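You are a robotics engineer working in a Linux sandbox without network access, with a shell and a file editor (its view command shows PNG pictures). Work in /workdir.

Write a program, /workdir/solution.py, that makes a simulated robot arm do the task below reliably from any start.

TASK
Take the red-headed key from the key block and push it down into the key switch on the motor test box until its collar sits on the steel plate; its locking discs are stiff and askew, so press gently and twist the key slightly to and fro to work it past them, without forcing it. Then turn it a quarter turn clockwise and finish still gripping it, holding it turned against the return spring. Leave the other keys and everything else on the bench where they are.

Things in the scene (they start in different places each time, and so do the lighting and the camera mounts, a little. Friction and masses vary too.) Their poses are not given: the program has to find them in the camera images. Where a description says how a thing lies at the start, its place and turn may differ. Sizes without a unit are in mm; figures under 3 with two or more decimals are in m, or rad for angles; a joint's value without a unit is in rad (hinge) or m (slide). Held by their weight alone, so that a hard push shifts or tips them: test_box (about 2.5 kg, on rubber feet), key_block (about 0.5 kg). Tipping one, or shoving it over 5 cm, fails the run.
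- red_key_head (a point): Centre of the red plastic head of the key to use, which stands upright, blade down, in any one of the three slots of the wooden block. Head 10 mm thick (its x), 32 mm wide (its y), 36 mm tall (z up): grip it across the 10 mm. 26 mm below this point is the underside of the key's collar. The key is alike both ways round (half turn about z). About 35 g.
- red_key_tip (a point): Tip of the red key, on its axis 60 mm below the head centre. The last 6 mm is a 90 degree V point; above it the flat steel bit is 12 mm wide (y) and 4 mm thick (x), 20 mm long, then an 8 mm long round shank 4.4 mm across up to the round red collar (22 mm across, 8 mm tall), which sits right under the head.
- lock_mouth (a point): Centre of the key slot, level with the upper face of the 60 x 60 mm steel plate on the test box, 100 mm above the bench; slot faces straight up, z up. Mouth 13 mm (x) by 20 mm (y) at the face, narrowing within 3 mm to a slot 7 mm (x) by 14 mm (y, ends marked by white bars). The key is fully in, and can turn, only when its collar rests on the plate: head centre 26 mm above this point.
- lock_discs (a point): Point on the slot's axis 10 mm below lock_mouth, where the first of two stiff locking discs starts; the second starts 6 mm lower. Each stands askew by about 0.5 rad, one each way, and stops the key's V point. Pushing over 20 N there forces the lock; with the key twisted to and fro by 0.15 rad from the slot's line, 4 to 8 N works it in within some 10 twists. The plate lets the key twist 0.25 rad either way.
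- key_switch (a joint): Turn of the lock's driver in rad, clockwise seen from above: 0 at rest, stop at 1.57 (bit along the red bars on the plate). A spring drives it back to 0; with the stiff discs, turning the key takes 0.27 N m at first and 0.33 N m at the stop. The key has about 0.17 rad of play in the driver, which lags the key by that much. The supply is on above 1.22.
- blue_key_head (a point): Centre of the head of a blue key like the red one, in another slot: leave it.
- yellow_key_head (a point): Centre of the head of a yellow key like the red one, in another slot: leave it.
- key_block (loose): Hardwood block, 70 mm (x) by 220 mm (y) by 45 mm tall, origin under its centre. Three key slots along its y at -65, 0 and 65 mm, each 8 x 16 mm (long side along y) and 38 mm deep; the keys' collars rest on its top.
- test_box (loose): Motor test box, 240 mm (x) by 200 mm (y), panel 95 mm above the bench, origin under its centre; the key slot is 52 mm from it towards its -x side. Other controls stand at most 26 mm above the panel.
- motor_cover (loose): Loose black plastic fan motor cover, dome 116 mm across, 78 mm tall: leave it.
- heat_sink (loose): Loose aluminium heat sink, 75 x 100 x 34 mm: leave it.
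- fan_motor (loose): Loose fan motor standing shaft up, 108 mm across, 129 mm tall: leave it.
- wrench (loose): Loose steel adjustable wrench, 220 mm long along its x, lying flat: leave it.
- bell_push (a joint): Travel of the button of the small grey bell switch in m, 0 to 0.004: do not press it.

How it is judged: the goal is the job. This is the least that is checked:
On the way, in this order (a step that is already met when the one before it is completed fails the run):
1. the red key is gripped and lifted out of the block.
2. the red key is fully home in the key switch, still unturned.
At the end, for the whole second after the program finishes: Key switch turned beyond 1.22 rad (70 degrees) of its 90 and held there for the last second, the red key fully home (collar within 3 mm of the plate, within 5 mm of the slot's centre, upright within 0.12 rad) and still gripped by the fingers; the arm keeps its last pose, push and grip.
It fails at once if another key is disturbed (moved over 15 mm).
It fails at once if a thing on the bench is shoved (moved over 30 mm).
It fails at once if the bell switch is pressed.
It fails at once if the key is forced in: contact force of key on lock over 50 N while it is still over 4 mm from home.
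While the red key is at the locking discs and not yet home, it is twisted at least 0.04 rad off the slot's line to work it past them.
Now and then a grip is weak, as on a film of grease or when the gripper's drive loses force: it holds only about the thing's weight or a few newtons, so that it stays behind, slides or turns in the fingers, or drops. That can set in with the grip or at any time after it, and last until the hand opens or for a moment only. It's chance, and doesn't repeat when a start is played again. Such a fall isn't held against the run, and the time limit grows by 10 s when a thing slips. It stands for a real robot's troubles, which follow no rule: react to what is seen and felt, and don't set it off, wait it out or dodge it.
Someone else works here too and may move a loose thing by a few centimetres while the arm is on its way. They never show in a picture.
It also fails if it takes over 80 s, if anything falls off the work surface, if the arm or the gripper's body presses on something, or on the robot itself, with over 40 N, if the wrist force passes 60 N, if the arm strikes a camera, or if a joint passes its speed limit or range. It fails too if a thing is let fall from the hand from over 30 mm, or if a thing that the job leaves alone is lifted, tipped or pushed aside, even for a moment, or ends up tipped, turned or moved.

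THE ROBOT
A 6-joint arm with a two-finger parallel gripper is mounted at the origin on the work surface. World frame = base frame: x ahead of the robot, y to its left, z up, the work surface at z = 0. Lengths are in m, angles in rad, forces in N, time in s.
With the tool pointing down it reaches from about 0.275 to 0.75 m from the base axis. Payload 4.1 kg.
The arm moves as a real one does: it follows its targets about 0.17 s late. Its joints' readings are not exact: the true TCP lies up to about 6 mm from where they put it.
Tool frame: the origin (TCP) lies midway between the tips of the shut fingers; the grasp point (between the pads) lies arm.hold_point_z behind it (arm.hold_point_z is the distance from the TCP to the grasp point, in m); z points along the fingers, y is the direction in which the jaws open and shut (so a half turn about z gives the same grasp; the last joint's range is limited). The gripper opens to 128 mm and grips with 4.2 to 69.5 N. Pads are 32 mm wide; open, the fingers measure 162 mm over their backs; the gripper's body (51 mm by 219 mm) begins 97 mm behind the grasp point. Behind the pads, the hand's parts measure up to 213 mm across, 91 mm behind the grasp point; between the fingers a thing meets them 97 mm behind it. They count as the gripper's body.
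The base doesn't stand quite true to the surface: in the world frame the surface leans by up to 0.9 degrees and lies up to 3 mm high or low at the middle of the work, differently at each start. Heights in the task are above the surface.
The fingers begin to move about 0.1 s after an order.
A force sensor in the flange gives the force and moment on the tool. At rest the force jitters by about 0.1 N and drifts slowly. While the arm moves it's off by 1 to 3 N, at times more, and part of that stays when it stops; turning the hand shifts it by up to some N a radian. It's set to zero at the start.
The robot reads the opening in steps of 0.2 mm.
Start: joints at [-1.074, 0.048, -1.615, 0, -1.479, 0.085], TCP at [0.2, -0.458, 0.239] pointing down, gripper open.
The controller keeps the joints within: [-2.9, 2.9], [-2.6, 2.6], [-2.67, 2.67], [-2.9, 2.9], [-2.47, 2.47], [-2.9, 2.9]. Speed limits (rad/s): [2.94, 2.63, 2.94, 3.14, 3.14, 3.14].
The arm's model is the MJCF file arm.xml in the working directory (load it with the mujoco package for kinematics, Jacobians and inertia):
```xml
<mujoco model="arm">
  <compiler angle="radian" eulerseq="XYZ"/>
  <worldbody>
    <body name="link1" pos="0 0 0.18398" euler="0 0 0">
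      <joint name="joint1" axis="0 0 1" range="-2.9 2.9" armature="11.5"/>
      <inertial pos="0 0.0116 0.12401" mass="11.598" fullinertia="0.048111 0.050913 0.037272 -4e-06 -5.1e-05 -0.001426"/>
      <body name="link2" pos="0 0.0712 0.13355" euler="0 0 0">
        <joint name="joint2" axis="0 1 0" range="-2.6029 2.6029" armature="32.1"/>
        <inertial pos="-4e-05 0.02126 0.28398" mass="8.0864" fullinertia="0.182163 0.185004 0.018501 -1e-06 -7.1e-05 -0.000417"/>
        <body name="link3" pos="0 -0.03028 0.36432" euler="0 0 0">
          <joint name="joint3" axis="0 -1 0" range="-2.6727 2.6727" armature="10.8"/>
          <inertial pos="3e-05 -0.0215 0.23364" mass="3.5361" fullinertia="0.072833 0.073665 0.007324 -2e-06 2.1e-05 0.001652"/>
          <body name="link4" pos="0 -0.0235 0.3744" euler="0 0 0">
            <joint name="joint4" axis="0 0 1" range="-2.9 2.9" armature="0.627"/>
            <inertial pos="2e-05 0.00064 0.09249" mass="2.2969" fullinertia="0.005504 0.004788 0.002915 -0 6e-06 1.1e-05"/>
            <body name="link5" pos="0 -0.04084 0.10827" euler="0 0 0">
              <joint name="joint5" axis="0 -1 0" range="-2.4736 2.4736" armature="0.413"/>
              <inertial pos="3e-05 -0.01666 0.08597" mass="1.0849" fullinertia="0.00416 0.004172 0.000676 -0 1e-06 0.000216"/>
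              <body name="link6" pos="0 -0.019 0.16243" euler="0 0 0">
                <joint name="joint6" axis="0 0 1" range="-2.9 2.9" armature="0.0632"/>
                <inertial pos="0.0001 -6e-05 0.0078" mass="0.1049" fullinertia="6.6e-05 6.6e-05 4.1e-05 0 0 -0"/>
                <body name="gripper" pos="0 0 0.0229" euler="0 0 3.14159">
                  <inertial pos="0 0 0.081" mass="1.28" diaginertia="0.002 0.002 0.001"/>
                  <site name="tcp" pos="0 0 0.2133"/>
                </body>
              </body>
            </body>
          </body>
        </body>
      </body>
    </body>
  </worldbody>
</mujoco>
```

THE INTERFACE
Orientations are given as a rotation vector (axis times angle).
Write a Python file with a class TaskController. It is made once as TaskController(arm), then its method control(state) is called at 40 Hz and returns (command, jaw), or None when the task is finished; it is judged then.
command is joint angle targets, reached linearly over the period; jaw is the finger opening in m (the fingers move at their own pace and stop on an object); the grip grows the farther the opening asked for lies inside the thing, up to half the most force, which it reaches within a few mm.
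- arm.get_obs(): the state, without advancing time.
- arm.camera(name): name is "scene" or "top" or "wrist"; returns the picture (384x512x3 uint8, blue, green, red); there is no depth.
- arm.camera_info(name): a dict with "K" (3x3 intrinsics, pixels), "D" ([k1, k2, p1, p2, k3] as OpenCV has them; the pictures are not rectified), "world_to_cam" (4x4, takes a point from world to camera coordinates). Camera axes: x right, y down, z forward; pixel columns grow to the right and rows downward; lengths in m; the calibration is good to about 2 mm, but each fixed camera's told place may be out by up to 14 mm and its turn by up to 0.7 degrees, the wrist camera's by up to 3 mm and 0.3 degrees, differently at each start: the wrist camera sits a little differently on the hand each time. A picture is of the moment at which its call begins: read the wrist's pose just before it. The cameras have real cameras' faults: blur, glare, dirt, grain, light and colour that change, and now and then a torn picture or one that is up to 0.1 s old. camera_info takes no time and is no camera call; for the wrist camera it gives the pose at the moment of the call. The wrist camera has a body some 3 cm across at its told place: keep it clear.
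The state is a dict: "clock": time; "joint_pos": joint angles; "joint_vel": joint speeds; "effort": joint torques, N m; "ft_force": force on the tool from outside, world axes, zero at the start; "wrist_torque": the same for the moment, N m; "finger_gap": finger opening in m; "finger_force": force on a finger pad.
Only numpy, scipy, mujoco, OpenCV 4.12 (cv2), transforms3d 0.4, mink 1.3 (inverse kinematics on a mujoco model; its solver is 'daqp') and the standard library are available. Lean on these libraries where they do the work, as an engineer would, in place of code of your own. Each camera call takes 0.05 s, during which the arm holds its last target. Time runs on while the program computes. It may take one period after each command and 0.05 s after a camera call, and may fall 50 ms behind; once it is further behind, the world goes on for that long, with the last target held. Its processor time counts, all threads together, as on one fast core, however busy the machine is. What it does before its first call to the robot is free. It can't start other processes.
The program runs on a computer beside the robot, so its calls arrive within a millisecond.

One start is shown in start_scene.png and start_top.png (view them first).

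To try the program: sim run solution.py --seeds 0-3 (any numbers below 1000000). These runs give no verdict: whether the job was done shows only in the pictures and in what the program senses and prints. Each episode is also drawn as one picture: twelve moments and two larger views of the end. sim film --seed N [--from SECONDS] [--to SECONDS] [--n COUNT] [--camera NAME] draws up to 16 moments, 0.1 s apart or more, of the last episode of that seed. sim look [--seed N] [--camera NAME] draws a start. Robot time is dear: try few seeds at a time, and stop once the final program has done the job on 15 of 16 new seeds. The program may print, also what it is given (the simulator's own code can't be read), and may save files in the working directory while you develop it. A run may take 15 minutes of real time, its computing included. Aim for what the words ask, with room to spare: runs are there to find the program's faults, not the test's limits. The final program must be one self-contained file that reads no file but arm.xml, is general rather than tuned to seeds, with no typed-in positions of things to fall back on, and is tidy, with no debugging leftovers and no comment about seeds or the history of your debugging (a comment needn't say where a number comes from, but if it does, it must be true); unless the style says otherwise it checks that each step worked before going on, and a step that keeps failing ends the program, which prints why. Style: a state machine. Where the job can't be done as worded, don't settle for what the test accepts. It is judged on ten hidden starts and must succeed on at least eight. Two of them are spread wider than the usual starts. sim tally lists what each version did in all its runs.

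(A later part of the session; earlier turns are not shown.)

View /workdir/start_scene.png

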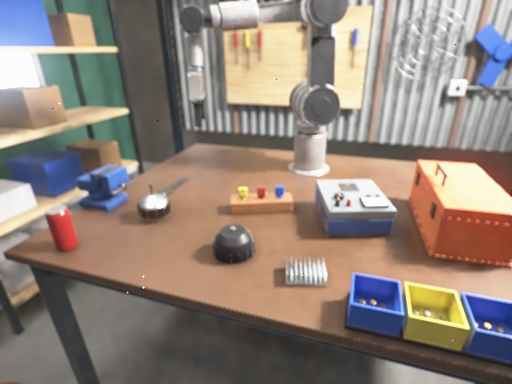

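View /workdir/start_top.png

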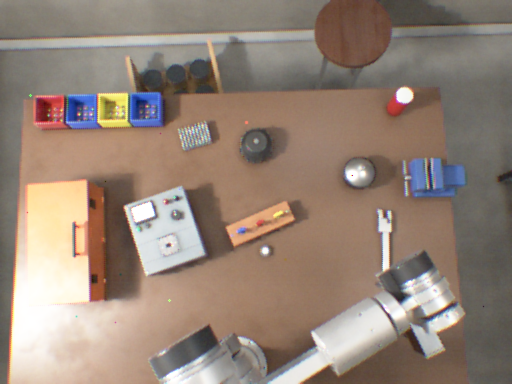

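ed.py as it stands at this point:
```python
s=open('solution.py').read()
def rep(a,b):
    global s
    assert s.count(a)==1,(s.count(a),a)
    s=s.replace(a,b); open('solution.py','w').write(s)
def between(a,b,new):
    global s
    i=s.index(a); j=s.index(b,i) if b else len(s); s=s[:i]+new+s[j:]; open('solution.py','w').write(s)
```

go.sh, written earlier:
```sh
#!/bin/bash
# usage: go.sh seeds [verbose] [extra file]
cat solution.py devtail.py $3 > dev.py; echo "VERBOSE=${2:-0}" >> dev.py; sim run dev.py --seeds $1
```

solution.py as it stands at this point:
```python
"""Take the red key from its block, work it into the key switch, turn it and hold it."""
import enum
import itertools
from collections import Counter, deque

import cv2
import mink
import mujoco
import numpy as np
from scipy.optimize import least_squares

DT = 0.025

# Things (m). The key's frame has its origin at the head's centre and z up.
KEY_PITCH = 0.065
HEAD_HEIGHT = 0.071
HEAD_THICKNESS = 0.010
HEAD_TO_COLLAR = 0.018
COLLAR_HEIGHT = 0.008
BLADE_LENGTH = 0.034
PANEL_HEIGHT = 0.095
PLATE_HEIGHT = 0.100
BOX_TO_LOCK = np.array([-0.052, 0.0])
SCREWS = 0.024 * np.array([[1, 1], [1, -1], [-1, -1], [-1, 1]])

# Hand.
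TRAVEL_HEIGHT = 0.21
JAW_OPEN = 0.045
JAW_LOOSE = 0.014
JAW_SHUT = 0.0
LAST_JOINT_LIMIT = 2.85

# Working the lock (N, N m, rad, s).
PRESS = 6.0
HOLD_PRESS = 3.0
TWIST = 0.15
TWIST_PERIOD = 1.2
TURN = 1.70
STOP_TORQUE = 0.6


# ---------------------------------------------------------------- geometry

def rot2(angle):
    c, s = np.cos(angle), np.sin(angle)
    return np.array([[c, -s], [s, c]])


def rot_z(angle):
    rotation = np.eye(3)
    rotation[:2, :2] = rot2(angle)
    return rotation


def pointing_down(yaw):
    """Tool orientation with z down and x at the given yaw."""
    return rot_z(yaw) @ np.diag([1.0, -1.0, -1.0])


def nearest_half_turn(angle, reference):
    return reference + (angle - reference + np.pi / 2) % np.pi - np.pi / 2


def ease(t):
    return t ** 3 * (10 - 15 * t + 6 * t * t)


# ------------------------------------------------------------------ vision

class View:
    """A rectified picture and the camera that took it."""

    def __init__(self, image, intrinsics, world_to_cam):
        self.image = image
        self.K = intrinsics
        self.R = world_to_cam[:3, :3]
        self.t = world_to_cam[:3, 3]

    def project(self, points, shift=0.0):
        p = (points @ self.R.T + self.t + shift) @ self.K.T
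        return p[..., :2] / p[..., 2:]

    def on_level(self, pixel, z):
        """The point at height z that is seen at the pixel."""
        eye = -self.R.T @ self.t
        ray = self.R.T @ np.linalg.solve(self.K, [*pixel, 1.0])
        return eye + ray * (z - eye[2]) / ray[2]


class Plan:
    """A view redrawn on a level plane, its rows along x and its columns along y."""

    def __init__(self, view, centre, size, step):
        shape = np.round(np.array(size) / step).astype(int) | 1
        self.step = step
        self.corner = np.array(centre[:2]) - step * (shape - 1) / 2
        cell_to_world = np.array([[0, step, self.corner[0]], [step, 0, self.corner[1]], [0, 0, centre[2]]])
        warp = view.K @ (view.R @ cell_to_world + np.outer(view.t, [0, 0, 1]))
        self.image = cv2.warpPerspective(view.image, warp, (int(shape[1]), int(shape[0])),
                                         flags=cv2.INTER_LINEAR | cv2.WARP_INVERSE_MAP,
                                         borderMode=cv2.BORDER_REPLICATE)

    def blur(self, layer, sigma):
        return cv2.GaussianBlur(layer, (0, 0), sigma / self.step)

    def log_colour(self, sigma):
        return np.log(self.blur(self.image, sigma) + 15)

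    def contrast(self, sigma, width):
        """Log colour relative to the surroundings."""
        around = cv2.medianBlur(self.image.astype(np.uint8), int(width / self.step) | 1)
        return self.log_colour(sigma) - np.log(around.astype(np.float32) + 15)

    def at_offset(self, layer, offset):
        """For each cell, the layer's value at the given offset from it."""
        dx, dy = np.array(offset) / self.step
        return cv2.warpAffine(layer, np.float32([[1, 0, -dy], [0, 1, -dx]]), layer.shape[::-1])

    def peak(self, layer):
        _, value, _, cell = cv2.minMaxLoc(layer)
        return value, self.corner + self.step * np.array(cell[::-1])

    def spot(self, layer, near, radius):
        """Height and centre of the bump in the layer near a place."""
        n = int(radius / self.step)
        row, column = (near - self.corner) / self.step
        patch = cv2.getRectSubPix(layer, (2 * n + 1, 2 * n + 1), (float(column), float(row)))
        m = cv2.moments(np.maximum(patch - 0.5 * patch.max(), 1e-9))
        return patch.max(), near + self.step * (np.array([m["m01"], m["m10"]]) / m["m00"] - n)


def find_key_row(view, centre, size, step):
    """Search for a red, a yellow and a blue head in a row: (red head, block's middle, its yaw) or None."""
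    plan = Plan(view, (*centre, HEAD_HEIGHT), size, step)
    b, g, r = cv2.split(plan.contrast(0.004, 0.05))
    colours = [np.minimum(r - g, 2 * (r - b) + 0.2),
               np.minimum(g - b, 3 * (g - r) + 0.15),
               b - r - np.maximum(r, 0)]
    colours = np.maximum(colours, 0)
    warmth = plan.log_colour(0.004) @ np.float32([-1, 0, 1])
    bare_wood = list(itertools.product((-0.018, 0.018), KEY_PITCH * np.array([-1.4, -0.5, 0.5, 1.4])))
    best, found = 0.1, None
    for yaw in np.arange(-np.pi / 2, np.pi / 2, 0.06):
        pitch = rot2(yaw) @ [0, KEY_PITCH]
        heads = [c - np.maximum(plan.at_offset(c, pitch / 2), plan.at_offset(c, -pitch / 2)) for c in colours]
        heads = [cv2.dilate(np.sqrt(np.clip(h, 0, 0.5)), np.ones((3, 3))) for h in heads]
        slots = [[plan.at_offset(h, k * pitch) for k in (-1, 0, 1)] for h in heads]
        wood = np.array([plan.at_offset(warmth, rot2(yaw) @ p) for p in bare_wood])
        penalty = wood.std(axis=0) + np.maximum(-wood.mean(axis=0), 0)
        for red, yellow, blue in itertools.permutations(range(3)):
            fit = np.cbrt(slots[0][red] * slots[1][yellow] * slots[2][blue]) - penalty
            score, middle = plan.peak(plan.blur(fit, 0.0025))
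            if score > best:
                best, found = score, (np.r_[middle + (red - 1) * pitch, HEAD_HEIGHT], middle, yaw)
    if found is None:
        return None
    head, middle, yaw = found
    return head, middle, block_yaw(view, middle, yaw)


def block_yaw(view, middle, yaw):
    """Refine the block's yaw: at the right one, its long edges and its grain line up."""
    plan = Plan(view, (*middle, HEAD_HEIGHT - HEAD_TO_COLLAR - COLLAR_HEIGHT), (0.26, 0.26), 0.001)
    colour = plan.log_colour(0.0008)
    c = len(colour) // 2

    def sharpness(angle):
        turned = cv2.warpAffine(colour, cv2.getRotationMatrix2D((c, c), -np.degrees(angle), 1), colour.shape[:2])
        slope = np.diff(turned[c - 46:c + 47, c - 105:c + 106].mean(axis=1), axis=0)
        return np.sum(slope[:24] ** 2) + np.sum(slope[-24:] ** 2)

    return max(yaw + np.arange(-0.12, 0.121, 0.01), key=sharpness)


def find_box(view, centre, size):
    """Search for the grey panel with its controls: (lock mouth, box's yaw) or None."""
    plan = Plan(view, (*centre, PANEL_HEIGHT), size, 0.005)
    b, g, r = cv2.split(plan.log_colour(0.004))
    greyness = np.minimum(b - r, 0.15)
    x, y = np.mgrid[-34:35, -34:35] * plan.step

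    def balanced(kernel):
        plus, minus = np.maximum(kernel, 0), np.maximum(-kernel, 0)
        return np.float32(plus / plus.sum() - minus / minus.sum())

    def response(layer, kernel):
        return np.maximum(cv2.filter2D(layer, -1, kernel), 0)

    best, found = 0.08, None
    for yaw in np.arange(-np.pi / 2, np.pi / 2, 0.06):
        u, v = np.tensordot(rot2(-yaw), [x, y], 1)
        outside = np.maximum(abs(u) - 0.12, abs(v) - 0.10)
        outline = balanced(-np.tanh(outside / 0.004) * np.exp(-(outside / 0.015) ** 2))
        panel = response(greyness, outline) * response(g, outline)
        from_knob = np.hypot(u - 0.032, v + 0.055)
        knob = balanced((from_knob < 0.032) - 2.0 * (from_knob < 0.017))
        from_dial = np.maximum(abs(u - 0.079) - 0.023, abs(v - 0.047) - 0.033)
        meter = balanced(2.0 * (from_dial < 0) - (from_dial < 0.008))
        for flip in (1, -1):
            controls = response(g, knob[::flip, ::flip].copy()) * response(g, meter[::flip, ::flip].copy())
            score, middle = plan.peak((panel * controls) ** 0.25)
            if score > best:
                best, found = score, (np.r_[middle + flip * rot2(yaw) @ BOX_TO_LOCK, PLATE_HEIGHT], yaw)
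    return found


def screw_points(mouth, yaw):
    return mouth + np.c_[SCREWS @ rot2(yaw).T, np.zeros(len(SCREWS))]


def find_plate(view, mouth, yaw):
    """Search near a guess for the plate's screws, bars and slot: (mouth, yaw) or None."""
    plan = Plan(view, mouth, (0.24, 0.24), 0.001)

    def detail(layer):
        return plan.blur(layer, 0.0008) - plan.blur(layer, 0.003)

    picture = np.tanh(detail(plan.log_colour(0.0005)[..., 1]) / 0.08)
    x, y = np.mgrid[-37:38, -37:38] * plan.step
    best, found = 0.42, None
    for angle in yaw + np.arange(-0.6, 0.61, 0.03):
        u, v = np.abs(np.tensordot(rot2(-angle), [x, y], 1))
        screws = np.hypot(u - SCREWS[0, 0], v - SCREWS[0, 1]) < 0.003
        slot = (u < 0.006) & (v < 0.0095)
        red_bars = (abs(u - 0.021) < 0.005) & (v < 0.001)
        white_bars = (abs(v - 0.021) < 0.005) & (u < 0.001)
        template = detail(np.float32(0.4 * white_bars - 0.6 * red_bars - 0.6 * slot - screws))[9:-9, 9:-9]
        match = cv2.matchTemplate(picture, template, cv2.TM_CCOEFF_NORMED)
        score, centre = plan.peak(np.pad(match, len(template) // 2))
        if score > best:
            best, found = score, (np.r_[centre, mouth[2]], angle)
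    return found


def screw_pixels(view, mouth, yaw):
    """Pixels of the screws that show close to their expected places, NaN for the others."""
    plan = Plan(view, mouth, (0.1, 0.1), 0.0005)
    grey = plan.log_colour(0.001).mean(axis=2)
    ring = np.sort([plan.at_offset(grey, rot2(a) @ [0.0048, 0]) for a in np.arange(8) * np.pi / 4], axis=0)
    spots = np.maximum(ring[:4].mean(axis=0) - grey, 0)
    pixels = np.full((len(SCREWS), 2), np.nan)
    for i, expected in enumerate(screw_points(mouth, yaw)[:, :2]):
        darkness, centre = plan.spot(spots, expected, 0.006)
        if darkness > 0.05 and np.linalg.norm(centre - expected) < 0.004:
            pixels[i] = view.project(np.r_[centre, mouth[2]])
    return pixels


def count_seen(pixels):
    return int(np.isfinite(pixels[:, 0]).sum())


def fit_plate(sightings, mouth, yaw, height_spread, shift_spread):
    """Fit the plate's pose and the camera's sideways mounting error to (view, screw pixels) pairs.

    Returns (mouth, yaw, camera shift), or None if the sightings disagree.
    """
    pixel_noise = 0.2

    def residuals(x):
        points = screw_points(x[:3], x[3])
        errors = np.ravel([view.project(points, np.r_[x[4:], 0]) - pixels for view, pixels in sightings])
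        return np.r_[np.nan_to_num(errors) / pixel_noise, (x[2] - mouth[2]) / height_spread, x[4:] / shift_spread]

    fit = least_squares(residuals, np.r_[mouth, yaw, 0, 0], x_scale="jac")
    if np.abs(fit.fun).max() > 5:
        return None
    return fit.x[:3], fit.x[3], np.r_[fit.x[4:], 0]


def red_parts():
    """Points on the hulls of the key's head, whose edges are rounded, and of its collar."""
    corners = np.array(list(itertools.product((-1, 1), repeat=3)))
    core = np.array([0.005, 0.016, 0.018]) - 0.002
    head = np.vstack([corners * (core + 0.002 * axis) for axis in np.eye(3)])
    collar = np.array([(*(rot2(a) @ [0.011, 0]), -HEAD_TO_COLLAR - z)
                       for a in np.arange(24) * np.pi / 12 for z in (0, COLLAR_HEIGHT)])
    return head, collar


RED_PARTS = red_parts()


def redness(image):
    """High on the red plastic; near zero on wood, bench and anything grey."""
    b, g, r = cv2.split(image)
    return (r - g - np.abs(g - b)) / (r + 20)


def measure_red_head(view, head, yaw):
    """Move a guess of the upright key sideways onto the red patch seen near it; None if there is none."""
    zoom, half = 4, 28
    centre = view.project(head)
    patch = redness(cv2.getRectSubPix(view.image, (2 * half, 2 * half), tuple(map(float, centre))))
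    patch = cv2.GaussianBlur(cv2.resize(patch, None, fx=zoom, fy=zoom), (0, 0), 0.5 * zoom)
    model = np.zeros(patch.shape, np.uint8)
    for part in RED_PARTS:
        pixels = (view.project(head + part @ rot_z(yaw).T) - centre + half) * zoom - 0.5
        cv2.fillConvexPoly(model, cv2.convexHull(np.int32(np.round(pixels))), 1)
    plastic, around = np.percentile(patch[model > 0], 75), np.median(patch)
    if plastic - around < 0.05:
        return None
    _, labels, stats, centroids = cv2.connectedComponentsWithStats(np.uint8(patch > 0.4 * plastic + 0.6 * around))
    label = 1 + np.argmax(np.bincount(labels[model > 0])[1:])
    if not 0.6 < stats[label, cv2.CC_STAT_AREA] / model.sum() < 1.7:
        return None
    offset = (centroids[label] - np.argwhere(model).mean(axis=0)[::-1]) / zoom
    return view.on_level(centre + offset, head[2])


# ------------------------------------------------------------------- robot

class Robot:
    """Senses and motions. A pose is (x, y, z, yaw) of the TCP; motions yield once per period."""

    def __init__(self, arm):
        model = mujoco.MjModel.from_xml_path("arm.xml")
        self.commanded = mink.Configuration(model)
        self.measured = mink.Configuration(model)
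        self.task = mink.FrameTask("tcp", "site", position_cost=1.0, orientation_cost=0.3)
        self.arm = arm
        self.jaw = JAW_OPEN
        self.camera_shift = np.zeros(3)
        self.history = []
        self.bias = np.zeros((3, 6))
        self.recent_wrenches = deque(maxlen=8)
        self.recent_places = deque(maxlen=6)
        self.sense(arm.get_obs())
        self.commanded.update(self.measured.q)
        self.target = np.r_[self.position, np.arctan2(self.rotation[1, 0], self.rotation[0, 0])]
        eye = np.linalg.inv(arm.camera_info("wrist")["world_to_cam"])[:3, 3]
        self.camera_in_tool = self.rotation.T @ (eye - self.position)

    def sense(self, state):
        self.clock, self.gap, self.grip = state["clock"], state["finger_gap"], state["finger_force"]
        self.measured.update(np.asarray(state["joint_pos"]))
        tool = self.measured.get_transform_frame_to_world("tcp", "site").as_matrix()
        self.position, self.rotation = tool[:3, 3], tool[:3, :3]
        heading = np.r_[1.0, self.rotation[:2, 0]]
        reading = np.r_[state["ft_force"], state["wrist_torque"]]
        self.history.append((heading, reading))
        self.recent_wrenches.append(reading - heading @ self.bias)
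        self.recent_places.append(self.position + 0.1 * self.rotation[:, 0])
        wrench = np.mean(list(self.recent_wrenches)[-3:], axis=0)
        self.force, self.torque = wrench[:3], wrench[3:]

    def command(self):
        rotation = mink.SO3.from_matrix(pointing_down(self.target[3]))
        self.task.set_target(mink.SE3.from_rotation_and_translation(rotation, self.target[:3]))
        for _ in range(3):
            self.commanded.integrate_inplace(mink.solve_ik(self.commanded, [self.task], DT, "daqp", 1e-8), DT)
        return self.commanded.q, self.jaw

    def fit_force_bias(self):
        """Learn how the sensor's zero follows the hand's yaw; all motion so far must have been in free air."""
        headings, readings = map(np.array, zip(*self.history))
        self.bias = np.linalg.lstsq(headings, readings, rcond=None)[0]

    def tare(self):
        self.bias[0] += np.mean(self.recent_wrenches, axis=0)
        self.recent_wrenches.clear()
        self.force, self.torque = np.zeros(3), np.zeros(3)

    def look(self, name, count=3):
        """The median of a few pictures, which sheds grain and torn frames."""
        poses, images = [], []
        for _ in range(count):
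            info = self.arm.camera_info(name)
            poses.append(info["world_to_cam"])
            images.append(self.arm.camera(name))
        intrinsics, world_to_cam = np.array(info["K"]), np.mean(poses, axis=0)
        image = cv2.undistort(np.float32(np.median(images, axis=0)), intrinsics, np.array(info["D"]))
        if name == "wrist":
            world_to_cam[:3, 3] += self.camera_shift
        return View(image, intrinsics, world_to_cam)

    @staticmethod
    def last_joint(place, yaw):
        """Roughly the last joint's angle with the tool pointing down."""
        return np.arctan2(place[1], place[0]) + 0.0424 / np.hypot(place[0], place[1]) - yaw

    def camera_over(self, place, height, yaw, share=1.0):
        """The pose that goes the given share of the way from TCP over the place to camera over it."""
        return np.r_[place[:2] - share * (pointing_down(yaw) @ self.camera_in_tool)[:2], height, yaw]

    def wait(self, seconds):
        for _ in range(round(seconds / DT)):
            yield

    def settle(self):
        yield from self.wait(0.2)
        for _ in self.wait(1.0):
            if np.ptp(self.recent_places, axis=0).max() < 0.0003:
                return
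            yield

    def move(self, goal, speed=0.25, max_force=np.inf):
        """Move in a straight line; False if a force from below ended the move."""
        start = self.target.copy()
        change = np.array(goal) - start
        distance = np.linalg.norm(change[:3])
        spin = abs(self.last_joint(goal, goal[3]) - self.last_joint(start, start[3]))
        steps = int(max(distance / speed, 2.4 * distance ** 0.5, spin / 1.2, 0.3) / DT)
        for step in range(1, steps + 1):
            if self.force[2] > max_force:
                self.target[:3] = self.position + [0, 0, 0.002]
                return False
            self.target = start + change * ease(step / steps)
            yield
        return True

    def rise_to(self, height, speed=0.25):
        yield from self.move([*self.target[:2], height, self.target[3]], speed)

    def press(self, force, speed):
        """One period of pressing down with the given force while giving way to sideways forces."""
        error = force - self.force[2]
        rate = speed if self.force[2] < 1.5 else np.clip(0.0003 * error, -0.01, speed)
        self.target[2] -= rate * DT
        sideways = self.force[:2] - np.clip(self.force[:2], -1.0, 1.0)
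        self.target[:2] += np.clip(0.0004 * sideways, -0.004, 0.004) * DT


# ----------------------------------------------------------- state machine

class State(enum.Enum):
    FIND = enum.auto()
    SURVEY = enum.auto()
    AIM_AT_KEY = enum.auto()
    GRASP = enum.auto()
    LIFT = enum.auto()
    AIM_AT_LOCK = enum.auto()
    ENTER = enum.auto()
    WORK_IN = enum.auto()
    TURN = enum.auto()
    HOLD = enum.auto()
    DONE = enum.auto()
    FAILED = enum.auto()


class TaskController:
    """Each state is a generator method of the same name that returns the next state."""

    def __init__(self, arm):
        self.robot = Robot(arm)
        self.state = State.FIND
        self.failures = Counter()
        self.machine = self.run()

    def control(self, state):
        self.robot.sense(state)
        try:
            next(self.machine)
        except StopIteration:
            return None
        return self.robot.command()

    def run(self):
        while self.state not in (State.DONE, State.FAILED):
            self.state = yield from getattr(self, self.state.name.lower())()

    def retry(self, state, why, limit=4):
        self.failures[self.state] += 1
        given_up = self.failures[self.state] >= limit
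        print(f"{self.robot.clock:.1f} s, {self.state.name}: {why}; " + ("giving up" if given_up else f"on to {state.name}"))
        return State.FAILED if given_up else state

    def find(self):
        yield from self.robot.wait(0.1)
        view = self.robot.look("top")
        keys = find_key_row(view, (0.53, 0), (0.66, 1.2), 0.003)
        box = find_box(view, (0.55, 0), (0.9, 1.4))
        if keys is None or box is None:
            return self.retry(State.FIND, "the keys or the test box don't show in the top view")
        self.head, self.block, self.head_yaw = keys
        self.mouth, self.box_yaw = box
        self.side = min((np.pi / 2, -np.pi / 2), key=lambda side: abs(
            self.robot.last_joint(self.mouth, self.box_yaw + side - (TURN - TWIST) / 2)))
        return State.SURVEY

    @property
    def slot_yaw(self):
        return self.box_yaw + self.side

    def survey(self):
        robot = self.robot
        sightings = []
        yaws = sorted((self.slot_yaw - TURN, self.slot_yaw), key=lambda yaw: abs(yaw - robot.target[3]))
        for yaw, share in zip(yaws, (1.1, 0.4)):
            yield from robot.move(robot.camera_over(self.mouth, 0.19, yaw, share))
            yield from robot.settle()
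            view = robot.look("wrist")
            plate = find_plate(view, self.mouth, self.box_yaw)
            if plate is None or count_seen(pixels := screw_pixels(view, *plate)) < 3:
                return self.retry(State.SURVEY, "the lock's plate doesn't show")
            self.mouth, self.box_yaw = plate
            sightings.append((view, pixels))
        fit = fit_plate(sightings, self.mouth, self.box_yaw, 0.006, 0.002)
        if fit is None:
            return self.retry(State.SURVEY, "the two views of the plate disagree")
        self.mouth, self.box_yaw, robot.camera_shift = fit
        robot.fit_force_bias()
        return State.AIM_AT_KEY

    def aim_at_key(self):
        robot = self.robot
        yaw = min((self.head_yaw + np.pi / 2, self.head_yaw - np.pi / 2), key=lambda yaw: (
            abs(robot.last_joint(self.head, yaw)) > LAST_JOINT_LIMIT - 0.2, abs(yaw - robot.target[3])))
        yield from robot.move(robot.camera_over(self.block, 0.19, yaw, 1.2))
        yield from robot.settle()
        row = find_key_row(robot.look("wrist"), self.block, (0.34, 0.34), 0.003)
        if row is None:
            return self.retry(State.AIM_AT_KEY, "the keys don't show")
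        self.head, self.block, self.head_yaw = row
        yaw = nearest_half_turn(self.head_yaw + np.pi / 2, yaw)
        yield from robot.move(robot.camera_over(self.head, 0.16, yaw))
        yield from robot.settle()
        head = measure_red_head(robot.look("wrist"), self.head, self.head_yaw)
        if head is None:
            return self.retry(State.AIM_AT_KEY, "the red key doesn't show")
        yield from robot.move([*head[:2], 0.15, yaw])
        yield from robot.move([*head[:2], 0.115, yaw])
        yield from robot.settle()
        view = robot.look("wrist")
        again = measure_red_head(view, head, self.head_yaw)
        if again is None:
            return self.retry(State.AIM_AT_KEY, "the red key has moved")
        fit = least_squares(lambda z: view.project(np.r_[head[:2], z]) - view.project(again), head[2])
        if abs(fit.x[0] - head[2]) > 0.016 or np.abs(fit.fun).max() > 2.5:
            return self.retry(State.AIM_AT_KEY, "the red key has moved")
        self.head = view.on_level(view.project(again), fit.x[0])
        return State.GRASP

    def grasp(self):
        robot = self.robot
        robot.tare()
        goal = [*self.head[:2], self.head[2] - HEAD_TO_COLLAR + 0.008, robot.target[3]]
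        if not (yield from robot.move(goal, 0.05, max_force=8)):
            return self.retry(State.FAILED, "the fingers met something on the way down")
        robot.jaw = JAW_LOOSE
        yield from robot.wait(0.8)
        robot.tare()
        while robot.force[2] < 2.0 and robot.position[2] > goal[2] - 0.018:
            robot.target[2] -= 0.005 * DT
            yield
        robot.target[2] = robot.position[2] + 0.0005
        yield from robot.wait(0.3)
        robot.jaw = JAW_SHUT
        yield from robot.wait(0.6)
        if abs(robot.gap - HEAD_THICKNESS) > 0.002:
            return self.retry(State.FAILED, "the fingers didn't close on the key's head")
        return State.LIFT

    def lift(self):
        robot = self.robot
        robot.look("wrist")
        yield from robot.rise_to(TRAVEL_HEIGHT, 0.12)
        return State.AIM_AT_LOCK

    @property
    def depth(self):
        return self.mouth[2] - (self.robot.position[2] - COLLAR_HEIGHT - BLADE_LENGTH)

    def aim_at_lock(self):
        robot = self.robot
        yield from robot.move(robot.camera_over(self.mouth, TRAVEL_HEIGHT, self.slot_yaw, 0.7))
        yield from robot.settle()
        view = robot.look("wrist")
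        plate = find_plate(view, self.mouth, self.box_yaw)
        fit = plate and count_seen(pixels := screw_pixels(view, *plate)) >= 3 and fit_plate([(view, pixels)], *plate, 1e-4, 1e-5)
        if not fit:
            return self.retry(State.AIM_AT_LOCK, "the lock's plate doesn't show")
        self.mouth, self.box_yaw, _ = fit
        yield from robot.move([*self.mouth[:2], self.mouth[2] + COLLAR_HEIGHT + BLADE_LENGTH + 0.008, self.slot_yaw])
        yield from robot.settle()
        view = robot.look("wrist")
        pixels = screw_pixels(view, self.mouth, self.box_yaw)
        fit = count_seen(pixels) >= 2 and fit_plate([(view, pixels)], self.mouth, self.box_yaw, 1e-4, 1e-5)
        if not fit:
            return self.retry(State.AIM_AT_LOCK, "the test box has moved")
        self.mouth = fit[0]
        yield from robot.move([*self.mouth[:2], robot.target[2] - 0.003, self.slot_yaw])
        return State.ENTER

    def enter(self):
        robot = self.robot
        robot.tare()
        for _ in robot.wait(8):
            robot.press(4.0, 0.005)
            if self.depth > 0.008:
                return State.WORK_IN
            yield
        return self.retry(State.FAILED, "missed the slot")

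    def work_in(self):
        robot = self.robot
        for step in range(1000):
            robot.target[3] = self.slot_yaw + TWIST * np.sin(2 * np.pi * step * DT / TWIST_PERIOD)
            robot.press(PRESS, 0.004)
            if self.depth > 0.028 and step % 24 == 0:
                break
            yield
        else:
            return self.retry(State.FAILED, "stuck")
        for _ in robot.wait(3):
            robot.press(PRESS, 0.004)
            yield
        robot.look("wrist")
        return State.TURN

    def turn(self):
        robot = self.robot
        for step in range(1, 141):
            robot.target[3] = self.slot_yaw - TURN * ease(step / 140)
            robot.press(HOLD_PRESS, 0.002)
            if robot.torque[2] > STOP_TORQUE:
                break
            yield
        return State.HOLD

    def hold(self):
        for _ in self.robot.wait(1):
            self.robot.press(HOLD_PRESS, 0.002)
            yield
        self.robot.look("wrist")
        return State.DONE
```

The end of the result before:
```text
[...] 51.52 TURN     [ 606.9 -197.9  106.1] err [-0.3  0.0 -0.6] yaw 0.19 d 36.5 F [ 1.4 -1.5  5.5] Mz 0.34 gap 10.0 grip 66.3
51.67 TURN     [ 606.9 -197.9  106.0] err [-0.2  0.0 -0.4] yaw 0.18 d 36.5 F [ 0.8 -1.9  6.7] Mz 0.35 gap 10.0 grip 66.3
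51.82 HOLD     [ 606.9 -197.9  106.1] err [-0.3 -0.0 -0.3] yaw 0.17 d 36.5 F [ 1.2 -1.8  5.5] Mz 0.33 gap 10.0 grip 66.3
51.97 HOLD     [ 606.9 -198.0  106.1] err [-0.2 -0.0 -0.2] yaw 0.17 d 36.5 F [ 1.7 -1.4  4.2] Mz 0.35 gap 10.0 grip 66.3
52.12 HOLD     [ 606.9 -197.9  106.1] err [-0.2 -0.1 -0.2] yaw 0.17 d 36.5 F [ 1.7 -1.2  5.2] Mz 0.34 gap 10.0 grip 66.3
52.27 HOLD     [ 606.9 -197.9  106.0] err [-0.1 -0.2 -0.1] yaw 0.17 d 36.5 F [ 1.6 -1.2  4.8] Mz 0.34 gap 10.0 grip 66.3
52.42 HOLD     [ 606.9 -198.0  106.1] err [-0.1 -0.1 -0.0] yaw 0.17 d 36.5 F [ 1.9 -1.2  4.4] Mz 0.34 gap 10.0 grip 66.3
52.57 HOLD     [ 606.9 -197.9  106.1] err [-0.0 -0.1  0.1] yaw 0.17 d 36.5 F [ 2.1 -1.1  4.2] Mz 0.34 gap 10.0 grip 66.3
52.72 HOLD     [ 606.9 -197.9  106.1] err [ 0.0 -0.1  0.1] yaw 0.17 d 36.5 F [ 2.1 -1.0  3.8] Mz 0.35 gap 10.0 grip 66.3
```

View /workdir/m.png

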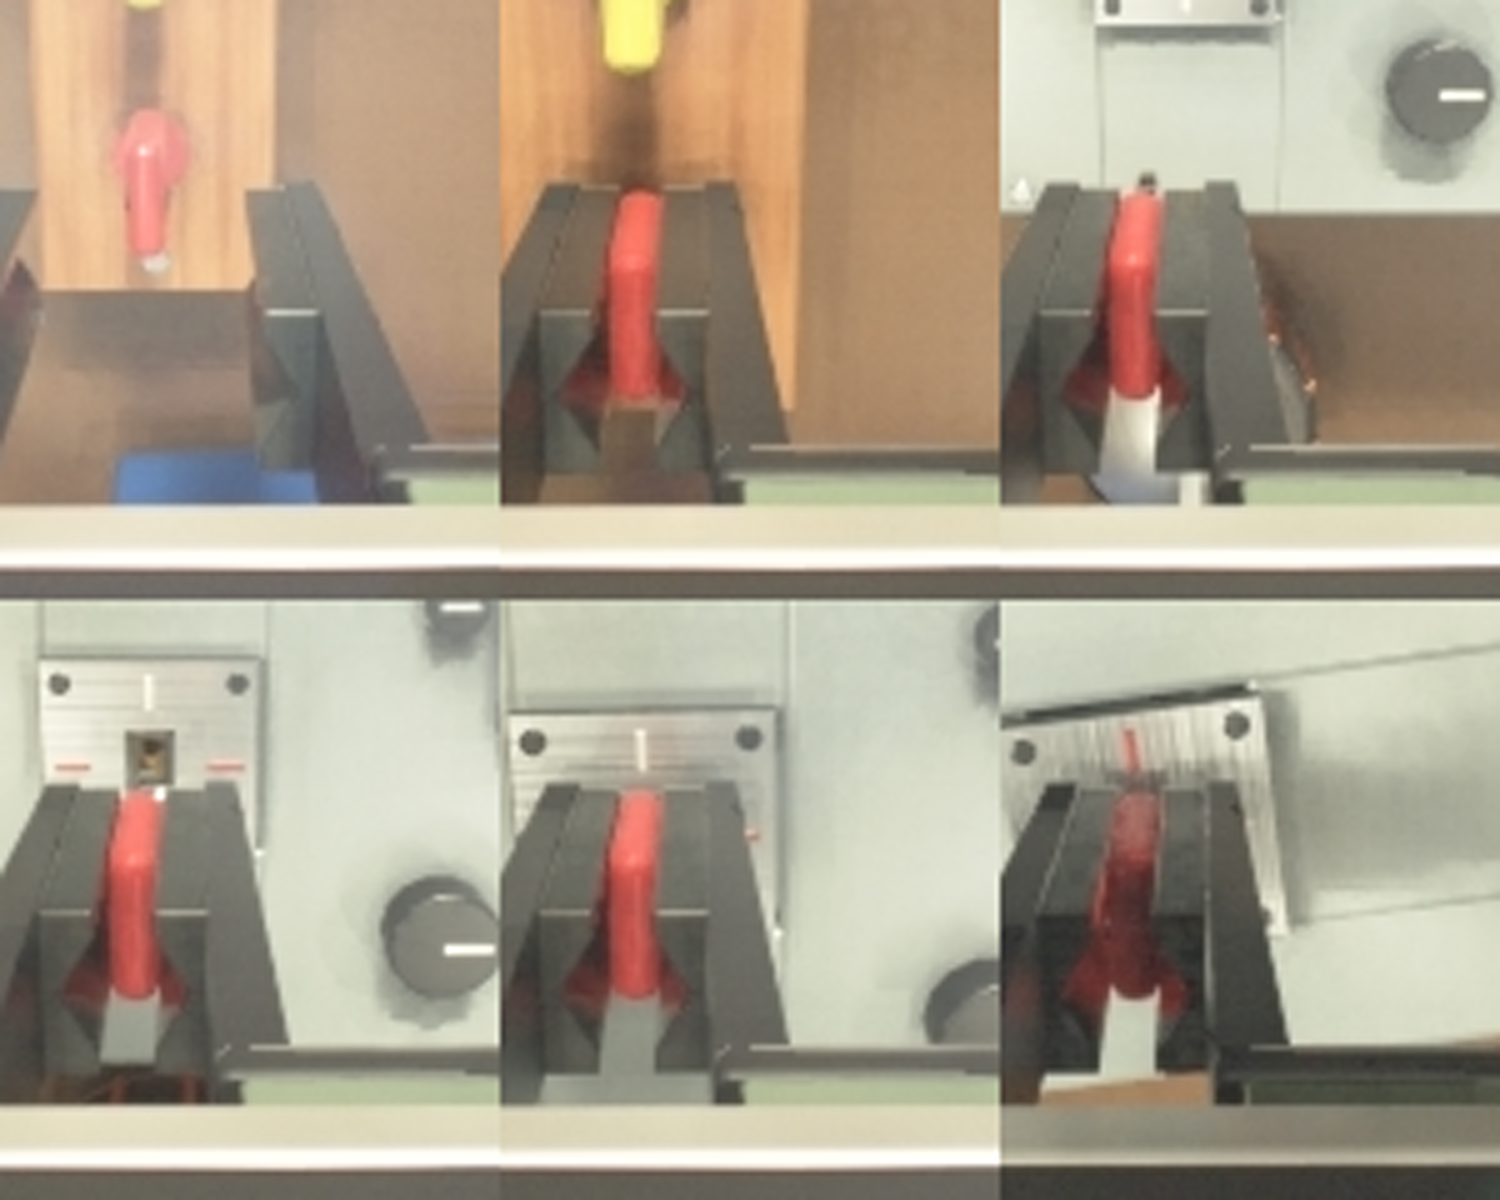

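```bash
cd /workdir; python3 - <<'E'
from ed import *
between("# Hand.","# ------",'''# Hand (m, rad, N).
TRAVEL_HEIGHT = 0.20
JAW_OPEN = 0.045
JAW_FREE = 0.026
JAW_LOOSE = 0.014
JAW_SHUT = 0.0
LAST_JOINT_LIMIT = 2.7
FIRM_GRIP = 20.0

# Working the lock (N, N m, rad, s, m).
PRESS = 7.0
HOLD_PRESS = 4.0
TWIST = 0.195
TWIST_PERIOD = 1.6
PAST_DISCS = 0.0285
TURN = 1.70
SPRING_TORQUE = 0.12
STOP_TORQUE = 0.6


''')
rep("SCREWS = 0.024","SCREW_HEIGHT = 0.0007\nSCREWS = 0.024")
rep("np.zeros(len(SCREWS))]","np.full(len(SCREWS), SCREW_HEIGHT)]")
rep('''    return view.on_level(centre + offset, head[2])
''','''    return view.on_level(centre + offset, head[2])


def key_sag(view, tcp, rotation):
    """How far the head's top edge shows below its seated place between the fingers; None if no key shows."""
    sags = np.arange(-0.012, 0.040, 0.0005)
    line = np.c_[np.full_like(sags, -0.014), np.zeros_like(sags), sags - 2 * HEAD_TO_COLLAR]
    pixels = np.float32(view.project(tcp + line @ rotation.T))
    profile = redness(cv2.remap(cv2.GaussianBlur(view.image, (0, 0), 0.8), pixels[None], None, cv2.INTER_LINEAR))[0]
    plastic, beyond = np.percentile(profile, 85), profile.min()
    if plastic < 0.15 or plastic - beyond < 0.12:
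        return None
    return sags[np.argmax(profile > (plastic + max(beyond, 0)) / 2)]
''')
between("    def press(","# -----",'''    def press(self, force):
        """One period of pressing down with the given force while giving way to sideways forces.

        The height asked for leads the measured one by an amount that grows with the force still
        missing, so the hand sinks at a few mm/s when free and does not wind up when stopped.
        """
        lead = np.clip(0.00016 * (force - self.force[2]), -0.002, 0.0012)
        self.target[2] += 0.5 * (self.position[2] - lead - self.target[2])
        sideways = self.force[:2] - np.clip(self.force[:2], -1.0, 1.0)
        self.target[:2] += np.clip(0.0004 * sideways, -0.004, 0.004) * DT

    def press_until_stopped(self, force, lowest):
        """Sink until something bears the force; False if nothing does above the lowest height."""
        heights = deque(maxlen=8)
        for _ in self.wait(12):
            if self.position[2] < lowest:
                break
            heights.append(self.position[2])
            if len(heights) == heights.maxlen and heights[0] - heights[-1] < 0.0001 and self.force[2] > force / 2:
                return True
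            self.press(force)
            yield
        return False


''')
rep("    HOLD = enum.auto()\n","    HOLD = enum.auto()\n    REGRIP = enum.auto()\n")
between("    def find(self):",None,'''    @property
    def slot_yaw(self):
        """The hand's yaw that lines the key up with the slot."""
        return self.box_yaw + self.side

    @property
    def depth(self):
        """How far the key's tip is below the plate."""
        return self.height_for(0) - self.robot.position[2]

    def height_for(self, depth):
        return self.mouth[2] - depth + BLADE_LENGTH + COLLAR_HEIGHT + self.sag

    @property
    def grip_is_firm(self):
        return self.robot.grip > FIRM_GRIP and abs(self.robot.gap - HEAD_THICKNESS) < 0.002

    def view_from(self, place, yaw, share):
        """Go and look at a place, from a little further aside after each failure, away from glare and dirt."""
        pose = self.robot.camera_over(place, TRAVEL_HEIGHT, yaw, share)
        failures = self.failures[self.state]
        pose[:2] += rot2(yaw) @ [0, 0.02 * failures * (-1) ** failures]
        yield from self.robot.move(pose)
        yield from self.robot.settle()
        return self.robot.look("wrist")

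    def measure_slip(self, view):
        """How far the key has slid in the fingers since it was gripped; None if it is gone."""
        sag = key_sag(view, self.robot.position, self.robot.rotation)
        if self.robot.gap < HEAD_THICKNESS / 2:
            return None
        return 0.0 if sag is None else sag - self.seated_sag

    def seat_fingers(self, collar_top):
        """Rest the fingertips on the collar, which then takes the push, and shut them on the head."""
        robot = self.robot
        robot.jaw = JAW_LOOSE
        yield from robot.wait(0.7)
        robot.tare()
        if not (yield from robot.press_until_stopped(PRESS, collar_top - 0.012)):
            return False
        robot.jaw = JAW_SHUT
        for _ in robot.wait(0.6):
            robot.press(2.0)
            yield
        self.sag = 0.0
        self.seated_sag = key_sag(robot.look("wrist"), robot.position, robot.rotation)
        return self.grip_is_firm and self.seated_sag is not None and abs(self.seated_sag) < 0.008

    def let_go(self):
        self.robot.jaw = JAW_OPEN
        yield from self.robot.wait(0.6)
        yield from self.robot.rise_to(TRAVEL_HEIGHT)

    def find(self):
        """Find the keys and the box roughly: from the top camera, or else from high up with the wrist's."""
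        robot = self.robot
        if sum(self.failures.values()):
            yield from robot.move([0.42, 0, 0.38, 0])
            yield from robot.settle()
            view = robot.look("wrist")
        else:
            view = robot.look("top")
        keys = find_key_row(view, (0.53, 0), (0.66, 1.2), 0.003)
        box = find_box(view, (0.55, 0), (0.9, 1.4))
        if keys is None or box is None:
            return self.retry(State.FIND, "the keys or the test box don't show")
        self.head, self.block, self.head_yaw = keys
        self.mouth, self.box_yaw = box
        self.side = min((np.pi / 2, -np.pi / 2), key=lambda side: abs(
            robot.last_joint(self.mouth, self.box_yaw + side - (TURN - TWIST) / 2)))
        return State.SURVEY

    def survey(self):
        """See the plate from both ends of the turn, which also calibrates the camera and the force sensor."""
        robot = self.robot
        sightings = []
        yaws = sorted((self.slot_yaw - TURN, self.slot_yaw), key=lambda yaw: abs(yaw - robot.target[3]))
        for yaw, share in zip(yaws, (1.1, 0.5)):
            view = yield from self.view_from(self.mouth, yaw, share)
            plate = find_plate(view, self.mouth, self.box_yaw)
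            if plate is None or count_seen(pixels := screw_pixels(view, *plate)) < 3:
                again = State.FIND if self.failures[self.state] == 1 else State.SURVEY
                return self.retry(again, "the lock's plate doesn't show")
            self.mouth, self.box_yaw = plate
            sightings.append((view, pixels))
        fit = fit_plate(sightings, self.mouth, self.box_yaw, 0.006, 0.002)
        if fit is None:
            return self.retry(State.SURVEY, "the two views of the plate disagree")
        self.mouth, self.box_yaw, shift = fit
        robot.camera_shift += shift
        robot.fit_force_bias()
        return State.AIM_AT_KEY

    def aim_at_key(self):
        """Place the red head from straight above, then get its height from the slanted view just over it."""
        robot = self.robot
        yaw = min((self.head_yaw + np.pi / 2, self.head_yaw - np.pi / 2), key=lambda yaw: (
            abs(robot.last_joint(self.head, yaw)) > LAST_JOINT_LIMIT - 0.2, abs(yaw - robot.target[3])))
        view = yield from self.view_from(self.block, yaw, 1.2)
        row = find_key_row(view, self.block, (0.34, 0.34), 0.003)
        if row is None or measure_red_head(view, row[0], row[2]) is None:
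            again = State.FIND if self.failures[self.state] == 1 else State.AIM_AT_KEY
            return self.retry(again, "the three keys don't show")
        self.head, self.block, self.head_yaw = row
        yaw = nearest_half_turn(self.head_yaw + np.pi / 2, yaw)
        view = yield from self.view_from(self.head, yaw, 1.0)
        head = measure_red_head(view, self.head, self.head_yaw)
        if head is not None:
            yield from robot.move([*head[:2], 0.17, yaw])
            yield from robot.move([*head[:2], 0.11, yaw])
            yield from robot.settle()
            self.head = triangulate_head(view, robot.look("wrist"), head, self.head_yaw)
            if self.head is not None:
                return State.GRASP
            self.head = head
            yield from robot.rise_to(TRAVEL_HEIGHT)
        return self.retry(State.AIM_AT_KEY, "the red key isn't where it was")

    def grasp(self):
        robot = self.robot
        robot.tare()
        collar_top = self.head[2] - HEAD_TO_COLLAR
        if (yield from robot.move([*self.head[:2], collar_top + 0.006, robot.target[3]], 0.04, max_force=8)):
            if (yield from self.seat_fingers(collar_top)):
                return State.LIFT
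        yield from self.let_go()
        return self.retry(State.AIM_AT_KEY, "no firm grip on the key's head")

    def lift(self):
        """Draw the key part of the way, see that it follows, then draw it clear of the block."""
        robot = self.robot
        seated = robot.position[2]
        yield from robot.rise_to(seated + 0.016)
        yield from robot.wait(0.25)
        slip = self.measure_slip(robot.look("wrist"))
        if slip is None or abs(slip) > 0.003 or not self.grip_is_firm:
            yield from robot.rise_to(seated + 0.008)
            robot.jaw = JAW_OPEN
            yield from robot.wait(0.8)
            return self.retry(State.GRASP, "the key slips in the fingers")
        yield from robot.rise_to(TRAVEL_HEIGHT)
        return State.AIM_AT_LOCK

    def aim_at_lock(self):
        """Find the plate afresh, bring the tip over the slot and check the aim from there."""
        robot = self.robot
        view = yield from self.view_from(self.mouth, self.slot_yaw, 0.8)
        slip = self.measure_slip(view)
        if slip is None:
            return self.retry(State.FAILED, "the key has dropped")
        self.sag = slip if slip > 0.002 else 0.0
        plate = find_plate(view, self.mouth, self.box_yaw)
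        fit = plate and refit_plate(view, *plate, 3)
        if not fit:
            return self.retry(State.AIM_AT_LOCK, "the lock's plate doesn't show")
        self.mouth, self.box_yaw = fit
        yield from robot.move([*self.mouth[:2], self.height_for(-0.008), self.slot_yaw])
        yield from robot.settle()
        fit = refit_plate(robot.look("wrist"), self.mouth, self.box_yaw, 2)
        if not fit:
            return self.retry(State.AIM_AT_LOCK, "the lock isn't where it was")
        self.mouth = fit[0]
        return State.ENTER

    def enter(self):
        """Lower the tip through the mouth."""
        robot = self.robot
        robot.tare()
        robot.target[:2] = self.mouth[:2]
        if (yield from robot.press_until_stopped(PRESS, self.height_for(0.008))):
            yield from robot.rise_to(self.height_for(-0.02))
            return self.retry(State.AIM_AT_LOCK, "the tip missed the slot")
        return State.WORK_IN

    def work_in(self):
        """Press gently and twist to and fro until the key is past the discs and its collar stops it."""
        robot = self.robot
        half_twist = round(TWIST_PERIOD / 2 / DT)
        depths = [self.depth]
        for direction in itertools.cycle((1, -1)):
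            reach = direction * TWIST * np.clip((BLADE_LENGTH - self.depth) / (BLADE_LENGTH - PAST_DISCS), 0, 1)
            for step in range(1, half_twist + 1):
                robot.target[3] = self.slot_yaw + reach * np.sin(np.pi * step / half_twist)
                robot.press(PRESS)
                yield
            depths.append(self.depth)
            stalled = len(depths) > 8 and depths[-1] - depths[-9] < 0.0003
            home = depths[-1] > PAST_DISCS and depths[-1] - depths[-2] < 0.0003
            if not self.grip_is_firm and self.depth > 0.012 or home and self.sag:
                return self.retry(State.REGRIP, "the grip has slipped")
            if home:
                return State.TURN
            if stalled:
                yield from robot.rise_to(robot.position[2] + 0.002)
                yield from robot.wait(0.5)
                robot.tare()
                return self.retry(State.WORK_IN, "the key gets no deeper")

    def turn(self):
        """Turn clockwise until the driver is at its stop, with the collar kept on the plate."""
        robot = self.robot
        self.home_depth = self.depth
        steps = round(3.5 / DT)
        for step in range(1, steps + 1):
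            robot.target[3] = self.slot_yaw - TURN * ease(step / steps)
            robot.press(HOLD_PRESS)
            if robot.torque[2] > STOP_TORQUE or not self.grip_is_firm:
                robot.target[3] = robot.yaw
                break
            yield
        return State.HOLD

    def hold(self):
        """See that the key is turned, home and gripped, with the spring pulling on it."""
        robot = self.robot
        for _ in robot.wait(0.6):
            robot.press(HOLD_PRESS)
            yield
        if not self.grip_is_firm:
            return self.retry(State.REGRIP, "the key turns in the fingers")
        if self.slot_yaw - robot.yaw < np.pi / 2 or robot.torque[2] < SPRING_TORQUE:
            return self.retry(State.REGRIP, "the switch hasn't turned")
        if self.depth < self.home_depth - 0.0015:
            return self.retry(State.REGRIP, "the key has ridden up")
        print(f"{robot.clock:.1f} s: the key is home, turned {self.slot_yaw - robot.yaw:.2f} rad and held")
        return State.DONE

    def regrip(self):
        """With the key standing in the lock, turn back, open the hand and take a fresh grip."""
        robot = self.robot
        yield from robot.move([*robot.target[:2], robot.position[2], self.slot_yaw])
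        robot.jaw = JAW_FREE
        yield from robot.wait(0.5)
        yield from robot.rise_to(robot.position[2] + 0.003)
        self.sag = 0.0
        if not (yield from self.seat_fingers(self.height_for(BLADE_LENGTH))):
            return self.retry(State.REGRIP, "no firm grip on the key's head")
        return State.WORK_IN
''')
rep('''def red_parts():''','''def refit_plate(view, mouth, yaw, screws_needed):
    """Refine the plate's place at a known height from one view: (mouth, yaw) or None."""
    pixels = screw_pixels(view, mouth, yaw)
    if count_seen(pixels) < screws_needed:
        return None
    fit = fit_plate([(view, pixels)], mouth, yaw, 1e-4, 1e-5)
    return fit and fit[:2]


def red_parts():''')
rep('''def key_sag(''','''def triangulate_head(first, second, head, yaw):
    """The head's centre from a second view of one measured in the first; None if the two disagree."""
    again = measure_red_head(second, head, yaw)
    if again is None:
        return None
    seen = np.r_[first.project(head), second.project(again)]
    fit = least_squares(lambda p: np.r_[first.project(p), second.project(p)] - seen, head)
    return fit.x if abs(fit.x[2] - head[2]) < 0.018 and np.abs(fit.fun).max() < 1.5 else None


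def key_sag(''')
rep('''    def command(self):''','''    @property
    def yaw(self):
        return nearest_half_turn(np.arctan2(self.rotation[1, 0], self.rotation[0, 0]), self.target[3])

    def command(self):''')
E
cat >> devtail.py <<'E'
_ks=key_sag
def key_sag(*a):
    r=_ks(*a); print('sag',r if r is None else round(r*1e3,1),end='; '); return r
E
./go.sh 1-4 0
```

```text
seed 1: ran (63.4 s, 1.23 s of it while the program computed)
  peaks (forces smoothed over 0.04 s; joint_speed as a share of its limit): {'wrist_N': 11.56, 'joint_speed': 0.7}
  printed:
    id 14872
    sag -2.5; sag -2.0; sag -1.5; 44.4 s, WORK_IN: the key gets no deeper; on to WORK_IN
    62.1 s: the key is home, turned 1.70 rad and held
    END DONE work 33.1s maxFz 11.8 maxFxy 3.3 | turn Fxy 3.9 Mz 0.36 | end depth 34.7 turned 1.70 Mz 0.34 gap 10.0 grip 54 F [-0.2 -0.8  6.4] off [0.6 0.6]
seed 2: ran (48.85 s, 1.1 s of it while the program computed)
  peaks (forces smoothed over 0.04 s; joint_speed as a share of its limit): {'wrist_N': 11.13, 'joint_speed': 0.7}; upsets: ['test_box was moved 19 mm at 22.0 s']
  printed:
    id 57885
    sag -2.5; sag 0.0; sag -1.0; 22.8 s, AIM_AT_LOCK: the lock isn't where it was; on to AIM_AT_LOCK
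    sag -1.0; 47.5 s: the key is home, turned 1.70 rad and held
    END DONE work 18.0s maxFz 11.0 maxFxy 2.9 | turn Fxy 3.0 Mz 0.35 | end depth 35.1 turned 1.70 Mz 0.33 gap 9.7 grip 67 F [-0.8  1.3  4.6] off [0.1 0.7]
seed 3: ran (46.99 s, 1.37 s of it while the program computed)
  peaks (forces smoothed over 0.04 s; joint_speed as a share of its limit): {'wrist_N': 10.38, 'joint_speed': 0.7}; upsets: ['test_box was moved 25 mm at 3.5 s']
  printed:
    id 67208
    sag -3.0; sag -2.5; sag -4.0; 45.7 s: the key is home, turned 1.70 rad and held
    END DONE work 18.6s maxFz 11.0 maxFxy 3.1 | turn Fxy 2.8 Mz 0.35 | end depth 36.2 turned 1.70 Mz 0.35 gap 10.0 grip 57 F [0.2 3.  3.8] off [0.2 0.3]
seed 4: ran (40.48 s, 1.72 s of it while the program computed)
  peaks (forces smoothed over 0.04 s; joint_speed as a share of its limit): {'wrist_N': 14.63, 'joint_speed': 0.7}
  printed:
    id 17621
    sag -1.0; sag -0.5; sag -0.5; 39.2 s: the key is home, turned 1.70 rad and held
    END DONE work 14.6s maxFz 15.2 maxFxy 4.0 | turn Fxy 4.5 Mz 0.36 | end depth 33.4 turned 1.70 Mz 0.34 gap 10.0 grip 57 F [1.5 1.7 3.7] off [ 0.5 -0.3]
seed 1 drawn, picture: /workdir/pics/film_11_1.png
seed 2 drawn, picture: /workdir/pics/film_11_2.png
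seed 3 drawn, picture: /workdir/pics/film_11_3.png
seed 4 drawn, picture: /workdir/pics/film_11_4.png
4 run
```

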